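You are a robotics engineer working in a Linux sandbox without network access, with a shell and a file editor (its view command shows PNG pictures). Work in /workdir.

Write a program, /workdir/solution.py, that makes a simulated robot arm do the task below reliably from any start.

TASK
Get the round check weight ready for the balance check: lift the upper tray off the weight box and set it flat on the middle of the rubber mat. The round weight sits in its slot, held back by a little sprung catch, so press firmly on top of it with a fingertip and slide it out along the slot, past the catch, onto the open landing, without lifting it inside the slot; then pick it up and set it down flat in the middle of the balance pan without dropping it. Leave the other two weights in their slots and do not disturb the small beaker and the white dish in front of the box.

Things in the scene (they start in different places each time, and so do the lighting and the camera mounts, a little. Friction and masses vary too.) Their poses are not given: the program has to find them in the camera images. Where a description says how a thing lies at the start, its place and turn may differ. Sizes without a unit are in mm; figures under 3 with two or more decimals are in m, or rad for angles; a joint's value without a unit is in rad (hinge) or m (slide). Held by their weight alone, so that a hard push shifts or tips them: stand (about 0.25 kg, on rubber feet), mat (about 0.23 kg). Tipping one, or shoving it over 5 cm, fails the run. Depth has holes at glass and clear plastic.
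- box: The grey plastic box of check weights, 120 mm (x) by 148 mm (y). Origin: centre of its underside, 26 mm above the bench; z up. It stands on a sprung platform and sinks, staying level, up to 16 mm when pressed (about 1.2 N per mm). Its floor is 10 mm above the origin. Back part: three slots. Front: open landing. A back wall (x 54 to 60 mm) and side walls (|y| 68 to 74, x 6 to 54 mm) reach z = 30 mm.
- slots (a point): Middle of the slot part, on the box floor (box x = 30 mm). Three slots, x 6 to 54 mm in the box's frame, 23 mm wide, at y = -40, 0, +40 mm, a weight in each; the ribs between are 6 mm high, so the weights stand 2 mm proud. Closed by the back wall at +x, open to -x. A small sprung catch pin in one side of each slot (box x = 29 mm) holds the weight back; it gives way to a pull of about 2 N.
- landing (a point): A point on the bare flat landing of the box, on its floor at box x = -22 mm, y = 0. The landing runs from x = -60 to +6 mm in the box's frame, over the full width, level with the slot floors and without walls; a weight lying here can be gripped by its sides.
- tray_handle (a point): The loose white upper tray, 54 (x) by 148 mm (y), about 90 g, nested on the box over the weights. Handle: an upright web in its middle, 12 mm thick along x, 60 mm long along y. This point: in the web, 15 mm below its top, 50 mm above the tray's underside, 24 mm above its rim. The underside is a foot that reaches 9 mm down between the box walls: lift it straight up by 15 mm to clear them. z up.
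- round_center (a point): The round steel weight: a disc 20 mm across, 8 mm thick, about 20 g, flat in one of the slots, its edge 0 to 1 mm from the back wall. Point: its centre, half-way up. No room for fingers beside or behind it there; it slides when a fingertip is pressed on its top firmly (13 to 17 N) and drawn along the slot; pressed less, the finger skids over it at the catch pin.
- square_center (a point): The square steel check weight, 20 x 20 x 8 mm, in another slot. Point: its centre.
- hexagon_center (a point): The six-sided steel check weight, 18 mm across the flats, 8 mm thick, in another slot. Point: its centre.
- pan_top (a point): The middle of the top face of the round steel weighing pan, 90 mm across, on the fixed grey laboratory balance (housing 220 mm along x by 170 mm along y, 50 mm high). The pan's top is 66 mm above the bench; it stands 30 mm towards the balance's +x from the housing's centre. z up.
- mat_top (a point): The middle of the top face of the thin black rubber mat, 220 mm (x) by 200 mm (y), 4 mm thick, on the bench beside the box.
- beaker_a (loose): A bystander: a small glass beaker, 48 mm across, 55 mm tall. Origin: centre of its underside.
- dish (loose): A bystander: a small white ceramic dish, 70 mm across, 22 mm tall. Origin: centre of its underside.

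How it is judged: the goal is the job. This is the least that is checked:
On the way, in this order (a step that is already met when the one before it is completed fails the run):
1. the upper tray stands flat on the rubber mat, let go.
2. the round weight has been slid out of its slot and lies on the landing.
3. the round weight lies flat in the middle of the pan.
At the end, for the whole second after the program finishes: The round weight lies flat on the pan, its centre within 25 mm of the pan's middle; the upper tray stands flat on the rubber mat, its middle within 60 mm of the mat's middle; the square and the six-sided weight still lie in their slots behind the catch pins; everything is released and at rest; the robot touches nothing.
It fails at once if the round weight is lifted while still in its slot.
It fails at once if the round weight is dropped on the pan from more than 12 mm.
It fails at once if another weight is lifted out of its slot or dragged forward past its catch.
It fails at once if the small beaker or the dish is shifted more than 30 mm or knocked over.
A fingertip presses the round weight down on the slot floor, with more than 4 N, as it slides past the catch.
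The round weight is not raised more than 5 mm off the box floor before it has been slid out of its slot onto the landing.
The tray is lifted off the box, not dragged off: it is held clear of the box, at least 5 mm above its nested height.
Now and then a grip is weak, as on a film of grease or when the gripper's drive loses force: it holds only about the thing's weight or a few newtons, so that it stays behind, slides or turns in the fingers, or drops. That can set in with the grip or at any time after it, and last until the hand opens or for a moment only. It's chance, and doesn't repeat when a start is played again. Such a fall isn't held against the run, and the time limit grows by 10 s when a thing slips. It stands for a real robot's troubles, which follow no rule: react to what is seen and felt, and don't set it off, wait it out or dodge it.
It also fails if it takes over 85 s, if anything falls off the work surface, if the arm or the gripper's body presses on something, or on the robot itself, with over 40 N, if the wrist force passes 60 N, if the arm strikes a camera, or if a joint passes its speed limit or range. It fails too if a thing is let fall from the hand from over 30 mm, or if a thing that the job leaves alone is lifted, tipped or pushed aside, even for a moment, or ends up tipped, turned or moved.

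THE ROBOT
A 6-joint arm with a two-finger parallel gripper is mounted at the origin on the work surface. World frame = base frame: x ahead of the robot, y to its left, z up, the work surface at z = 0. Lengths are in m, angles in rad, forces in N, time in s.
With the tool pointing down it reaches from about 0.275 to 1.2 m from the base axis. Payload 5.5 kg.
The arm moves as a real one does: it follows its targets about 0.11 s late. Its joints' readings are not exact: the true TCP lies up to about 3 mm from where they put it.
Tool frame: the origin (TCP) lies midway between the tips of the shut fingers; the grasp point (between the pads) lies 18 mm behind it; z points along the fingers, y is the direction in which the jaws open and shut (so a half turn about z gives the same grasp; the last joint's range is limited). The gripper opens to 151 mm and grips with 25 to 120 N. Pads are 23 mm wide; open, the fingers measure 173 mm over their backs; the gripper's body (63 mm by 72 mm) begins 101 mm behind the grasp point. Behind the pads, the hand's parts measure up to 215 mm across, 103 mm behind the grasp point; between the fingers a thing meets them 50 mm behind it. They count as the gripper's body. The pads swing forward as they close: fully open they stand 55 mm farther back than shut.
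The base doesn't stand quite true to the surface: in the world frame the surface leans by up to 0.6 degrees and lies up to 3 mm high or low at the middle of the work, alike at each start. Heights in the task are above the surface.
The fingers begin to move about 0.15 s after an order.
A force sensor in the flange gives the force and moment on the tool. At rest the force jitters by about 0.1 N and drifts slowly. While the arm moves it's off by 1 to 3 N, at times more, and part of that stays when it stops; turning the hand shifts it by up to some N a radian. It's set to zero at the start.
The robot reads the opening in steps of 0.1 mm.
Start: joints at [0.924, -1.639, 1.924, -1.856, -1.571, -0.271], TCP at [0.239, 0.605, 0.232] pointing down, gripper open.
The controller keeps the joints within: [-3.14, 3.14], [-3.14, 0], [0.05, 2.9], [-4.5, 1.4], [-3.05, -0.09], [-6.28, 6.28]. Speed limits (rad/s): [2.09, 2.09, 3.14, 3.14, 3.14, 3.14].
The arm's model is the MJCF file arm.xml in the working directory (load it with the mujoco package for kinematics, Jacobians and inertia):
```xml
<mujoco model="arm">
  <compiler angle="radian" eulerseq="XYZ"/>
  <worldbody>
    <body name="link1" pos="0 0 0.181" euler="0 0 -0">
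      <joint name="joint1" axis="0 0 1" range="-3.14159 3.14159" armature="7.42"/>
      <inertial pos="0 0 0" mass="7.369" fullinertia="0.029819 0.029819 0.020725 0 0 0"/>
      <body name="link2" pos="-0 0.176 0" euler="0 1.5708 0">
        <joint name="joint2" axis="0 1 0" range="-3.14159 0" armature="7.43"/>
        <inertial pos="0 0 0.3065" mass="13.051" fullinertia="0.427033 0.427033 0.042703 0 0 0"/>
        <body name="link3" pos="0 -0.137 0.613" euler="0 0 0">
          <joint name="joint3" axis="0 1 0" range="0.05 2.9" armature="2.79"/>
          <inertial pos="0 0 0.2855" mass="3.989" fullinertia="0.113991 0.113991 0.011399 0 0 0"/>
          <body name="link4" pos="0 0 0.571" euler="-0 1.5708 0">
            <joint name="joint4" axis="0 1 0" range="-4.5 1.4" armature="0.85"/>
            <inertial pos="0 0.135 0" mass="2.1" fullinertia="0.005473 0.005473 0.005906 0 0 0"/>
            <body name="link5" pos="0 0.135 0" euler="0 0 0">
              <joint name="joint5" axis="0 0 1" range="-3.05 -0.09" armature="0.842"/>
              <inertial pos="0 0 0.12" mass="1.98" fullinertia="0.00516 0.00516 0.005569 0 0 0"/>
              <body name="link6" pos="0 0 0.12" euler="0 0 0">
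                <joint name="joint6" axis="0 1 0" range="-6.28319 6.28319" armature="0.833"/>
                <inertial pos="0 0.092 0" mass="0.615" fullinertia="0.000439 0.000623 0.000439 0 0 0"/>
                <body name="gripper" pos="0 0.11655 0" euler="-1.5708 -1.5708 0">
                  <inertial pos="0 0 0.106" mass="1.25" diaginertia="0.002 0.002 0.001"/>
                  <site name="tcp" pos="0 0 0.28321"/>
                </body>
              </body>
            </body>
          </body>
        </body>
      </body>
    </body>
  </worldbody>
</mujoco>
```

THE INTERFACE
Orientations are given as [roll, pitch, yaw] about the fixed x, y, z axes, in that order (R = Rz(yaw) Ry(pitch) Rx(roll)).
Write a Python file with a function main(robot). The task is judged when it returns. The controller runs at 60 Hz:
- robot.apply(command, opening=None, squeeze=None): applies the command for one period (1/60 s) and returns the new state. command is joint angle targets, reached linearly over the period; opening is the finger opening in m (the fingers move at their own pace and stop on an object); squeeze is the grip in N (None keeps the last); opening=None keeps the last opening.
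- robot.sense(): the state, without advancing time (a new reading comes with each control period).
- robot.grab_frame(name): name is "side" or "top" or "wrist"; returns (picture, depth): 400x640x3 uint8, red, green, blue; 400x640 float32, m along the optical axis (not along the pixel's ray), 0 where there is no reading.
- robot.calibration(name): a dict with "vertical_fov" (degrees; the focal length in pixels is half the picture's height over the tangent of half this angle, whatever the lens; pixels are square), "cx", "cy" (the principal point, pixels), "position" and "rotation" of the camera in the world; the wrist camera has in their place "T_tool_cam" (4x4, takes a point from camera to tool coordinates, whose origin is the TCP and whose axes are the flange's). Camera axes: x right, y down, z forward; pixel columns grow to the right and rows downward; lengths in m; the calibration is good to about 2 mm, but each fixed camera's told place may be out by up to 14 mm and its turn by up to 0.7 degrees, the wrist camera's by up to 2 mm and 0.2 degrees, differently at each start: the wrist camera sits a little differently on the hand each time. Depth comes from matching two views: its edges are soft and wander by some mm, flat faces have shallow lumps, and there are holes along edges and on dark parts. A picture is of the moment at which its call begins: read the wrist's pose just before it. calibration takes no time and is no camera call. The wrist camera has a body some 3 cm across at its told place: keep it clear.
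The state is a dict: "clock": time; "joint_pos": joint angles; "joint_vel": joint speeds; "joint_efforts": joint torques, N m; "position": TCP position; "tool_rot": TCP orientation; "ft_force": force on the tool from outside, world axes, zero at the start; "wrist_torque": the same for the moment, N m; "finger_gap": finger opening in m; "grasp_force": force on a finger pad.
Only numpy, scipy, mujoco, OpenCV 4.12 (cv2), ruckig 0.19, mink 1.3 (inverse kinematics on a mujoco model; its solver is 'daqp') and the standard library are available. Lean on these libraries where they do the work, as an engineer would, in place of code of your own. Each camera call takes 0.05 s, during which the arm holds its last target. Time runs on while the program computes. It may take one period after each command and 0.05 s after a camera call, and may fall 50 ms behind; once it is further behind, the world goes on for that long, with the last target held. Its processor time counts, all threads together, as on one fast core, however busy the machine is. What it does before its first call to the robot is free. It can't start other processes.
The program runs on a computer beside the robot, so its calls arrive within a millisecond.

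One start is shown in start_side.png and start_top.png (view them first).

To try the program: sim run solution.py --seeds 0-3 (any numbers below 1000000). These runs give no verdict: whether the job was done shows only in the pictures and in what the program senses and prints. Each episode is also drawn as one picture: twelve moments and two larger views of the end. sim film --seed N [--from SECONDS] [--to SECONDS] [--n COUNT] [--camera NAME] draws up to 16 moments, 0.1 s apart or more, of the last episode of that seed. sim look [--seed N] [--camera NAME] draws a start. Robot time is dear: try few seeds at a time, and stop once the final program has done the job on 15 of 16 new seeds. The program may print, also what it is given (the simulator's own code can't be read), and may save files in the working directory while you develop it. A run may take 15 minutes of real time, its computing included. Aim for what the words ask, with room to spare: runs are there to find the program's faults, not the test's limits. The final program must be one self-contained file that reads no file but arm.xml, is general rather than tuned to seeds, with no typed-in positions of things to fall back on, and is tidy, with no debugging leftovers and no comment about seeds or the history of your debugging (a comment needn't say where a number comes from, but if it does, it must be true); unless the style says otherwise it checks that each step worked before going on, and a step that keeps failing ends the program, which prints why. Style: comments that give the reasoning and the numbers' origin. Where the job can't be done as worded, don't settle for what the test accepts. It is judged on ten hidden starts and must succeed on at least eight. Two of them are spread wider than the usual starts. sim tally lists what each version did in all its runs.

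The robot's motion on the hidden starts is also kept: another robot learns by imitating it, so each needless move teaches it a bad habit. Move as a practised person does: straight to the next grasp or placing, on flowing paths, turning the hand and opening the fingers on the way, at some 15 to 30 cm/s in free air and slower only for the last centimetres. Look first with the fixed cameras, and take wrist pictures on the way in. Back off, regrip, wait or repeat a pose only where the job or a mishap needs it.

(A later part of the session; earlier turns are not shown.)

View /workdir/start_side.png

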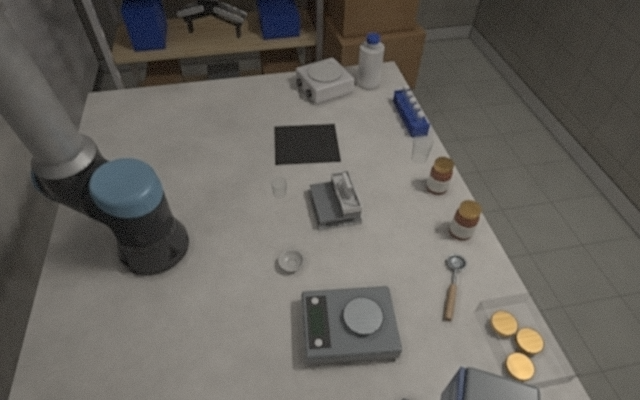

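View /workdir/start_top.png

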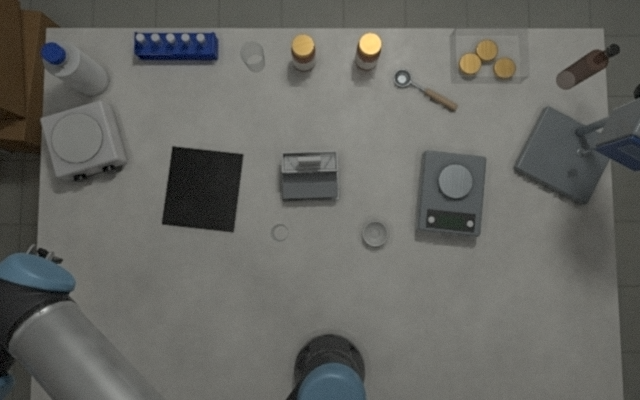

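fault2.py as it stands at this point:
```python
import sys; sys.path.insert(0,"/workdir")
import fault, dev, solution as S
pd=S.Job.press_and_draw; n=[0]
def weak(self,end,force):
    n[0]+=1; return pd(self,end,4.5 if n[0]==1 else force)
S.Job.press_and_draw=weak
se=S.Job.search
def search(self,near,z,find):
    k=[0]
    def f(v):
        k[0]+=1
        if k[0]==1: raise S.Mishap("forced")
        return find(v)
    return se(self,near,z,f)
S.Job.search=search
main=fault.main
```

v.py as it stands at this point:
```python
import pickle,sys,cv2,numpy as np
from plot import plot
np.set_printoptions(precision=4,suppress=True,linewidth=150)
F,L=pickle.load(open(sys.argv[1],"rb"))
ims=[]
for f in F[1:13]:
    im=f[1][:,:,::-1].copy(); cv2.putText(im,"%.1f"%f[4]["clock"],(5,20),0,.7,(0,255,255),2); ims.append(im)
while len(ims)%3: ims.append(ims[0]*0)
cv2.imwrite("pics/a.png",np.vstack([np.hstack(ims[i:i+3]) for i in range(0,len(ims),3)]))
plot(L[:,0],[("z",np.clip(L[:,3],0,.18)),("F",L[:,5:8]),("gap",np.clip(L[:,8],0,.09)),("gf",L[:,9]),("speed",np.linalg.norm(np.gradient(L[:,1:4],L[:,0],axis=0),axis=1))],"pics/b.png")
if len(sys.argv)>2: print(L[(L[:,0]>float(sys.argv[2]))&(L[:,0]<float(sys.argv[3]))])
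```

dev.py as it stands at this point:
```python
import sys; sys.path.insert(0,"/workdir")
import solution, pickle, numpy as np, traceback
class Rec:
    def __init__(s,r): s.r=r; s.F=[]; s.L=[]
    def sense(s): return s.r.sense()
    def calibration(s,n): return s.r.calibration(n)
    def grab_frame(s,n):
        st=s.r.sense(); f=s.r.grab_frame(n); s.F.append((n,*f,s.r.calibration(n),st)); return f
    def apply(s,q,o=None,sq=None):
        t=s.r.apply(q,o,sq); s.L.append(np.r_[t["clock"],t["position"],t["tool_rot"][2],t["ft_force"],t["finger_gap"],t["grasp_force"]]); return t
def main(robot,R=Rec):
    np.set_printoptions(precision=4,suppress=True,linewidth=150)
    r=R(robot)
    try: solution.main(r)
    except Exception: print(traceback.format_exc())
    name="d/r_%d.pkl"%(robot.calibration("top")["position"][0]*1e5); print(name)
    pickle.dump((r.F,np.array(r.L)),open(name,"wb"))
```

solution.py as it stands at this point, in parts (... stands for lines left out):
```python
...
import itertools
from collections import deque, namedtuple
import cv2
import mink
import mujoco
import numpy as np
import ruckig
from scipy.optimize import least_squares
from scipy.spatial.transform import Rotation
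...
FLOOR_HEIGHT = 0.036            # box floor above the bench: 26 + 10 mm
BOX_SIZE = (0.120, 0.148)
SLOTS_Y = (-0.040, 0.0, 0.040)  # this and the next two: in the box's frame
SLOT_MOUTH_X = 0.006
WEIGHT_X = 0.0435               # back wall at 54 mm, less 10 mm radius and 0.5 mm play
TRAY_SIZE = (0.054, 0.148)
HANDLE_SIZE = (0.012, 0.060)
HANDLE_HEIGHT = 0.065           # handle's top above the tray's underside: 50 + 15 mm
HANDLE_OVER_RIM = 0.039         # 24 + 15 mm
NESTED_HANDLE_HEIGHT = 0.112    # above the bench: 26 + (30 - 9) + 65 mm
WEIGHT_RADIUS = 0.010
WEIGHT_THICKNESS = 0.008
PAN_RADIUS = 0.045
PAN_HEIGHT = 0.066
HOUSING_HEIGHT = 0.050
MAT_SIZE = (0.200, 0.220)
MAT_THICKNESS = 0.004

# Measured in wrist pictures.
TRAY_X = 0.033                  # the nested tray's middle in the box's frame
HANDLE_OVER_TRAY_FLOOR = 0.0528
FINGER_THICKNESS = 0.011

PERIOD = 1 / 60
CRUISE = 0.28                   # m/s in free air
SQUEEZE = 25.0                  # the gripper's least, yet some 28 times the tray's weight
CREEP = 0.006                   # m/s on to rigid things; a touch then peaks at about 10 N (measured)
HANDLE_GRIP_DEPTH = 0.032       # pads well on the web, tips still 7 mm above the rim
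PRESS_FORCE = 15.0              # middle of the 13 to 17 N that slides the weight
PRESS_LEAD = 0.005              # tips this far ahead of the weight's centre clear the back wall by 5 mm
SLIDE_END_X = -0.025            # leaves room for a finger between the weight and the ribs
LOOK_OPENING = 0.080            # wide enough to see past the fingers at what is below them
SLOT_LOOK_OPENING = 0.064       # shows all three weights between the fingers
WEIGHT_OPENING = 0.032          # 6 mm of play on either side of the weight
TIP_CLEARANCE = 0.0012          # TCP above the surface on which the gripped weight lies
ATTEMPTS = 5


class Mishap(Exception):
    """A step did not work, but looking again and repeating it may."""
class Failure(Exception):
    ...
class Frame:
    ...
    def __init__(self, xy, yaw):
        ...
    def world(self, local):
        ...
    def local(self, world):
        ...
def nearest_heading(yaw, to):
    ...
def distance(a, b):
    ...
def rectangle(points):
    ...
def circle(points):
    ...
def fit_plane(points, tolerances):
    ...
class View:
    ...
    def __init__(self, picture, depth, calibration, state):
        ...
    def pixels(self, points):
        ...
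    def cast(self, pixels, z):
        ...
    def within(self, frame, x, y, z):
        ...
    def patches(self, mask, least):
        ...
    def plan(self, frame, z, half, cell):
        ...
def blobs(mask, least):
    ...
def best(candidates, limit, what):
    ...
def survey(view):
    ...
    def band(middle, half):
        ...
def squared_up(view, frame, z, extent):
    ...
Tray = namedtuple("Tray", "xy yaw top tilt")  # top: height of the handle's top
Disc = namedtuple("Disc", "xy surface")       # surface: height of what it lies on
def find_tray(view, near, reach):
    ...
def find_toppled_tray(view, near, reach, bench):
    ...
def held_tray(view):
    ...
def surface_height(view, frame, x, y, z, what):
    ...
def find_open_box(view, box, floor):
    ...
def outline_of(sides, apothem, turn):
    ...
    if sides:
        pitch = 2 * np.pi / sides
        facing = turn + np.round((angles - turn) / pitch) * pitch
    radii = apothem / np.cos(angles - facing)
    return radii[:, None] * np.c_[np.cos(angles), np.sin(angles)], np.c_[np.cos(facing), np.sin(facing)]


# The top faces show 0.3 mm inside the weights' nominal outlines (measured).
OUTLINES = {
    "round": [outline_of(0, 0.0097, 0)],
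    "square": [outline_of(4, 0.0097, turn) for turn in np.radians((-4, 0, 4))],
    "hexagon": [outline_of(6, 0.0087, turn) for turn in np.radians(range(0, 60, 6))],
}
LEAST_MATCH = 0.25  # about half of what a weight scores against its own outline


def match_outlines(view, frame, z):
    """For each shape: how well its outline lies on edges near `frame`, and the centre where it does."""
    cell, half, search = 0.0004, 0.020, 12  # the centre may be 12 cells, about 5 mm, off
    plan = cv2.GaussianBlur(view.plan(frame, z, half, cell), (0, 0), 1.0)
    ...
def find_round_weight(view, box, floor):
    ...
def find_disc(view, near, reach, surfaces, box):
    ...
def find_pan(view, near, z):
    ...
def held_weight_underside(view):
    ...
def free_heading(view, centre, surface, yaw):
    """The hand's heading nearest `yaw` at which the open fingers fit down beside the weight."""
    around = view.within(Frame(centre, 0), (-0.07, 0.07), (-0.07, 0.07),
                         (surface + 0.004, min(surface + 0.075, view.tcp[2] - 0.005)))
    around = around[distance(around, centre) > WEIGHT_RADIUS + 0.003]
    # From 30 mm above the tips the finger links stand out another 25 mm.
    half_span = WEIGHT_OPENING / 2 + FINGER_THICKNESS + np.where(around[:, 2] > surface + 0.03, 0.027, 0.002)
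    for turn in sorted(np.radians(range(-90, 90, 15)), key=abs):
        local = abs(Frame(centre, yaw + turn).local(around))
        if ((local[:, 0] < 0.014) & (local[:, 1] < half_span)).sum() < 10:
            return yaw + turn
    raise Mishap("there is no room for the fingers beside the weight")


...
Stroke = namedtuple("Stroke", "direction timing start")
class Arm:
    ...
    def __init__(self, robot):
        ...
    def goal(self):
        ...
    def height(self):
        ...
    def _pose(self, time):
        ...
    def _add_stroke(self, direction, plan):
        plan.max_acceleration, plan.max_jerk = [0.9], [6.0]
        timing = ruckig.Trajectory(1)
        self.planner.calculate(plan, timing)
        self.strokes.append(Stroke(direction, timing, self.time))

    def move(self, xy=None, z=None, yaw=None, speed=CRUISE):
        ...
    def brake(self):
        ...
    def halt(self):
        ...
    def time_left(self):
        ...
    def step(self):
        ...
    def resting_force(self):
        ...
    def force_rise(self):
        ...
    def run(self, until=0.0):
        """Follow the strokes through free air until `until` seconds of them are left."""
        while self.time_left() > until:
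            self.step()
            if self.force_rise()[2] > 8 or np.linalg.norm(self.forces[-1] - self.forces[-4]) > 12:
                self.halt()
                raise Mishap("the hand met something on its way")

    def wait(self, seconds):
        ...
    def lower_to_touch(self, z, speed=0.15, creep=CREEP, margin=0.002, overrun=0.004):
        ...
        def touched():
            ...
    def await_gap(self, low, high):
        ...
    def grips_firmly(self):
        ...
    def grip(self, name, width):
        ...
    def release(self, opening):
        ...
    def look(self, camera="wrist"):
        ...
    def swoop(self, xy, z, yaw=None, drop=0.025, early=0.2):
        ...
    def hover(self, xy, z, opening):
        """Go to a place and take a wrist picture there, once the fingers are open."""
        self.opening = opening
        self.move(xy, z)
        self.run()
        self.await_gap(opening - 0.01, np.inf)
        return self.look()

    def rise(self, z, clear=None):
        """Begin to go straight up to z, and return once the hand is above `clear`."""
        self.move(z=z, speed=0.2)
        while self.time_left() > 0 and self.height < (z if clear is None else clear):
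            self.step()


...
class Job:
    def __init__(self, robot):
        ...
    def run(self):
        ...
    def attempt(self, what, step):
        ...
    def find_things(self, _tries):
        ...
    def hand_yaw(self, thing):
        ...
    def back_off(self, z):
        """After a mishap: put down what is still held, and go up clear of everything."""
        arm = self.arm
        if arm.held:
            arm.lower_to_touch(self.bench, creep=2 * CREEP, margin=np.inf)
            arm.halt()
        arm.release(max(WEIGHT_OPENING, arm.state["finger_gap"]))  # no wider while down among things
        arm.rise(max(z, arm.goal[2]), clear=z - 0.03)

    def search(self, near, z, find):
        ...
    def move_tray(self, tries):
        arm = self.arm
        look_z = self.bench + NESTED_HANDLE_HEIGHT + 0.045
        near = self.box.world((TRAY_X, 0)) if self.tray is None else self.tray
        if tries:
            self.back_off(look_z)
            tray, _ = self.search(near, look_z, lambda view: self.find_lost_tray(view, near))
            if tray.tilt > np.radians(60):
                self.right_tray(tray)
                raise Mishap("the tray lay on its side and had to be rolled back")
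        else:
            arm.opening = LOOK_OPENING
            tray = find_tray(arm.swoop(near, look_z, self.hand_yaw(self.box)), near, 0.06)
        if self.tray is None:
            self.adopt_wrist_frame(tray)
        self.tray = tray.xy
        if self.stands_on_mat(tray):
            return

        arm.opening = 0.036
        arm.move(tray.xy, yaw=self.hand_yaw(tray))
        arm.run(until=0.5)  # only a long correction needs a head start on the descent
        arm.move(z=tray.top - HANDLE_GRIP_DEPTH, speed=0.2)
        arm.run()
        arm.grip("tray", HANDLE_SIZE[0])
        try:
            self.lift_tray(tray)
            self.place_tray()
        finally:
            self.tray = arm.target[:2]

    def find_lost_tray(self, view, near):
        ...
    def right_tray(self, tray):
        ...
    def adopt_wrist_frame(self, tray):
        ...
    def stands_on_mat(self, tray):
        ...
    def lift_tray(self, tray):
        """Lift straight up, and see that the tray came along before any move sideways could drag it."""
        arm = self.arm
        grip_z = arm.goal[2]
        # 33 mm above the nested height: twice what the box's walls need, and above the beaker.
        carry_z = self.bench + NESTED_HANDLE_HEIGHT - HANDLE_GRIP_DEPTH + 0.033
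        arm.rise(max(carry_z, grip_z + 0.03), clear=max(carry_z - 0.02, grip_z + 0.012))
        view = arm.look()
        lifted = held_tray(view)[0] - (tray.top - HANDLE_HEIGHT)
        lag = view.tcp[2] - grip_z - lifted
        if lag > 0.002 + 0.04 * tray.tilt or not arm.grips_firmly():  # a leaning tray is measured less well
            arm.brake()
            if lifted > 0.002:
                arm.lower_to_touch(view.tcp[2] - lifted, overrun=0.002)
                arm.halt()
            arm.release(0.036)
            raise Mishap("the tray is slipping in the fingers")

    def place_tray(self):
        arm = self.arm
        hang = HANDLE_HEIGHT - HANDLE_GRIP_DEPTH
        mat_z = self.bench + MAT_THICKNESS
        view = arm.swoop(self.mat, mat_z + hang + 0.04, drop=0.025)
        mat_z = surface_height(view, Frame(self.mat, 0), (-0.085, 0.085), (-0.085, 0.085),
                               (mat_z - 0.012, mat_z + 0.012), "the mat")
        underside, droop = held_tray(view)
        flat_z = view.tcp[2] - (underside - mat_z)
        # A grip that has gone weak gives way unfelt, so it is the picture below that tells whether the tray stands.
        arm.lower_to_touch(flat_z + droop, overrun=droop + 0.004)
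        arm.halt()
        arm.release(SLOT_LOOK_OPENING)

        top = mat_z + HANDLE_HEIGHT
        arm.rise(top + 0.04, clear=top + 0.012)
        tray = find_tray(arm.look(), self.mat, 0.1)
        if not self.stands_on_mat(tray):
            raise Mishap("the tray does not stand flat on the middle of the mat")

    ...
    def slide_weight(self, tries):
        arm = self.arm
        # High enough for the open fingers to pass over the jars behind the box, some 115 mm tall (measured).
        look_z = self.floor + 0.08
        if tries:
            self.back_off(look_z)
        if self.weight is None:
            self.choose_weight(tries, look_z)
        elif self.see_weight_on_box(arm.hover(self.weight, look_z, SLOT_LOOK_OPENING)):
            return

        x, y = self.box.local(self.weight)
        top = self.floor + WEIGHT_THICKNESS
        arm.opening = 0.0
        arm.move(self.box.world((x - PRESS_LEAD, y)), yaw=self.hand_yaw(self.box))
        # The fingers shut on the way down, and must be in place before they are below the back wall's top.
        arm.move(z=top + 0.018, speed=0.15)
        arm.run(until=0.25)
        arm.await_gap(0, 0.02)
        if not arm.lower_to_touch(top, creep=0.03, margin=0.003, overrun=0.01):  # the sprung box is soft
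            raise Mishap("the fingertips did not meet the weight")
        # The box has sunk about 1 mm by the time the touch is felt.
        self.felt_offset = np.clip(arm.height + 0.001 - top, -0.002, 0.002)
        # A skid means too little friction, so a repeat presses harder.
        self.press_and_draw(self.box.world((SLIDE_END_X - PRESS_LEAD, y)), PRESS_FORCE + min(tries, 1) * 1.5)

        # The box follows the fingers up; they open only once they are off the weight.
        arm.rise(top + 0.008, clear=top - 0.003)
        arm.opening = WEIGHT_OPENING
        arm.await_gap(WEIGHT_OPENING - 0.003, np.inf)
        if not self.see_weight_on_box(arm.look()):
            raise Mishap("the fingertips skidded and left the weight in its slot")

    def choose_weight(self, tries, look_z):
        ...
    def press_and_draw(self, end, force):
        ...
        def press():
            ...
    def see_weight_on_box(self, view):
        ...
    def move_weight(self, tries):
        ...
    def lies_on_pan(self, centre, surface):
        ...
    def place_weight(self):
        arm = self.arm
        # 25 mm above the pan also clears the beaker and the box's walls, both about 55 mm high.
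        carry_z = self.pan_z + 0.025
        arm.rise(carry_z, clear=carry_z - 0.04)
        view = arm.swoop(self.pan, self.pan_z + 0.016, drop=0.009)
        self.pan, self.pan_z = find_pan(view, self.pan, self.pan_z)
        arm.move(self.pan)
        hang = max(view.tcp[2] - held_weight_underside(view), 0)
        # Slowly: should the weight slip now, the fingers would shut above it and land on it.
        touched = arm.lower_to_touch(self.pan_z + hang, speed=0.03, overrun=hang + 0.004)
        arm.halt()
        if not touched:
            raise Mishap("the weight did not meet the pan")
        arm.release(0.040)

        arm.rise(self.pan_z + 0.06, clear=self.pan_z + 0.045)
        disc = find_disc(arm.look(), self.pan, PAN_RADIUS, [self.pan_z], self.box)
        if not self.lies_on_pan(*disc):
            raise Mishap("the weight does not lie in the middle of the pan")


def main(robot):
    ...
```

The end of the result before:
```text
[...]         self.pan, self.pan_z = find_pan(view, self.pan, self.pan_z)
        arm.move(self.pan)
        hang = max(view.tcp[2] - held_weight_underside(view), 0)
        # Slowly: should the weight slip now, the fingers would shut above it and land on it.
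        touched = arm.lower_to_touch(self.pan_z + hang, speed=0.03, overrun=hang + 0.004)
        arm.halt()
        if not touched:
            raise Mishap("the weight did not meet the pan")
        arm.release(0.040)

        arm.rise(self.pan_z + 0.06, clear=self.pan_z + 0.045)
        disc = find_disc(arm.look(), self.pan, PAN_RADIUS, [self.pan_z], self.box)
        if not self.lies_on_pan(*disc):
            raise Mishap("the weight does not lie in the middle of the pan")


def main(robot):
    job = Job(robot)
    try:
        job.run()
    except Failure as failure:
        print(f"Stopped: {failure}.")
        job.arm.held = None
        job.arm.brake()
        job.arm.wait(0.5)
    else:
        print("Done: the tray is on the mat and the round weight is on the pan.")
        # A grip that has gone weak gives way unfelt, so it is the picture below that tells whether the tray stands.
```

```bash
cd /workdir; python - <<'E'
s=open("solution.py").read()
def R(a,b):
    global s
    assert s.count(a)==1,(s.count(a),a)
    s=s.replace(a,b)
R('''        arm.release(max(WEIGHT_OPENING, arm.state["finger_gap"]))  # no wider while down among things
''','''        # Down among things, open no wider than letting go needs; shut, empty fingers stay shut.
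        if arm.state["finger_gap"] > 0.005:
            arm.release(max(WEIGHT_OPENING, arm.state["finger_gap"]))
''')
R("SLIDE_END_X = -0.025 ","SLIDE_END_X = -0.027 ")
R("FINGER_THICKNESS = 0.011\n","")
R("MAT_THICKNESS = 0.004\n","MAT_THICKNESS = 0.004\nFINGER_THICKNESS = 0.011        # (173 - 151) / 2 mm\n")
R("\nPERIOD = 1 / 60","\n# How the arm works.\nPERIOD = 1 / 60")
R("# From 30 mm above the tips the finger links stand out another 25 mm.","# Tall neighbours must also clear the finger links, which stand out some 25 mm more.")
R("# about half of what","# under half of what")
R("# The top faces show 0.3 mm inside the weights' nominal outlines (measured).","# In the pictures the top faces match best 0.3 mm inside the weights' nominal outlines.")
R("        # A grip that has gone weak gives way unfelt, so it is the picture below that tells whether the tray stands.\n","        # A weak grip gives way unfelt, so the picture below, not the touch, tells whether the tray stands.\n")
R("        view = arm.swoop(self.mat, mat_z + hang + 0.04, drop=0.025)","        # Look from 40 mm up, more than the tray can have slid down without dropping.\n        view = arm.swoop(self.mat, mat_z + hang + 0.04)")
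R("        look_z = self.bench + NESTED_HANDLE_HEIGHT + 0.045\n","        # 45 mm above the handle leaves room to take out the top camera's error on the way down.\n        look_z = self.bench + NESTED_HANDLE_HEIGHT + 0.045\n")
R("        arm.opening = 0.036\n","        arm.opening = HANDLE_OPENING\n")
R("arm.release(0.036)","arm.release(HANDLE_OPENING)")
R("WEIGHT_OPENING = 0.032 ","HANDLE_OPENING = 0.036          # 12 mm of play on either side of the handle\nWEIGHT_OPENING = 0.032 ")
R("arm.release(0.040)","arm.release(0.040)  # wide enough to see all round the weight from above")
R("            if self.force_rise()[2] > 8 or","            # Both limits lie well above the sensor's 1 to 3 N of error in motion.\n            if self.force_rise()[2] > 8 or")
R('''    def rise(self, z, clear=None):''','''    def rise(self, z, clear):''')
R("(z if clear is None else clear)","clear")
R("        plan.max_acceleration, plan.max_jerk = [0.9], [6.0]","        plan.max_acceleration, plan.max_jerk = [0.9], [6.0]  # up to cruising speed in under half a second")
open("solution.py","w").write(s)
E
python - <<'E'
from solution import *
import pickle
F,L=pickle.load(open("d/r_36399.pkl","rb")); v=View(*F[1][1:])
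print([(round(float(np.median(p[:,2])),4),len(p)) for p in v.patches(v.level&(v.z>.09)&(v.z<.14),300)], np.median(v.z[:60,:200]))
E
sed -i 's/4.5 if/2.2 if/' fault2.py; echo '{36144:[]}' > plan.txt; sim run fault2.py --seeds 5; python v.py d/r_36144.pkl
```

View /workdir/pics/a.png

```text
[(0.114, 4380), (0.1163, 632)] 0.005486509
seed 5: ran (18.13 s)
  peaks (forces smoothed over 0.04 s; joint_speed as a share of its limit): {'wrist_N': 12.23, 'joint_speed': 0.27}
  printed:
    plan []
    Done: the tray is on the mat and the round weight is on the pan.
    d/r_36144.pkl
seed 5 drawn, picture: /workdir/pics/film_67_5.png
1 run
```

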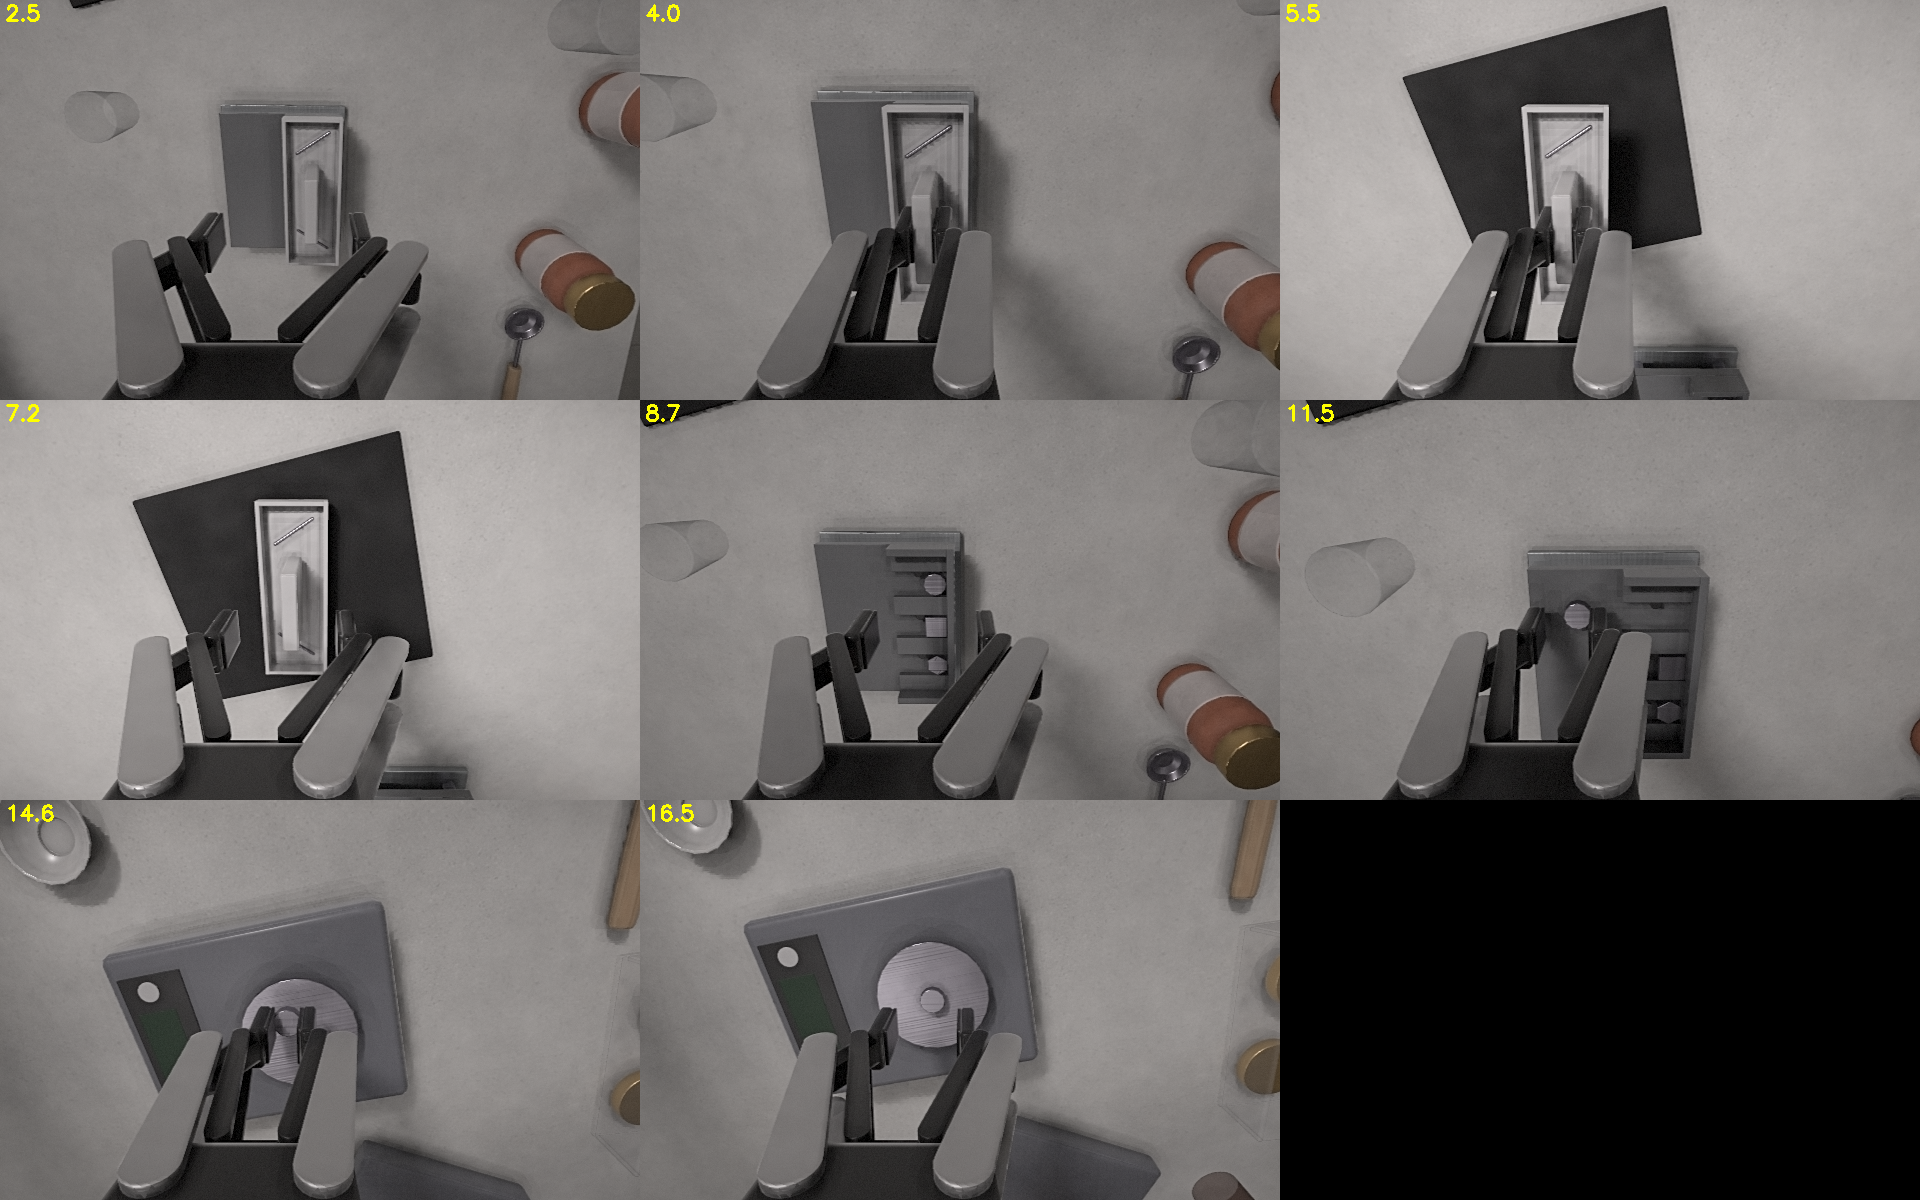

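```bash
cd /workdir; sed -i 's/some 115 mm tall/some 110 mm tall/' solution.py
cat > fault3.py <<'E'
import sys; sys.path.insert(0,"/workdir")
import dev, numpy as np, solution as S
pd=S.Job.press_and_draw; n=[0]
def skid(self,end,force):
    n[0]+=1; a=self.arm; print("weight at",self.box.local(self.weight))
    if n[0]>2: return pd(self,end,force)
    p=a.goal[:2]; d=(end-p)/np.linalg.norm(end-p)
    pd(self,p+d*(.007 if n[0]==1 else .027),force); a.move(z=self.floor+.012); a.run(); a.move(end); a.run()
S.Job.press_and_draw=skid
main=dev.main
E
sim run fault3.py --seeds 3
```

```text
seed 3: ran (30.45 s)
  peaks (forces smoothed over 0.04 s; joint_speed as a share of its limit): {'wrist_N': 17.11, 'joint_speed': 0.27}
  printed:
    weight at [ 0.0439 -0.0404]
    12.4 s, sliding the weight out: the fingertips skidded and left the weight in its slot
    weight at [ 0.0377 -0.0408]
    17.5 s, sliding the weight out: the fingertips skidded and left the weight in its slot
    weight at [ 0.0111 -0.0412]
    23.1 s, moving the weight: the weight slipped out of the fingers
    Done: the tray is on the mat and the round weight is on the pan.
    d/r_38624.pkl
seed 3 drawn, picture: /workdir/pics/film_68_3.png
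1 run
```

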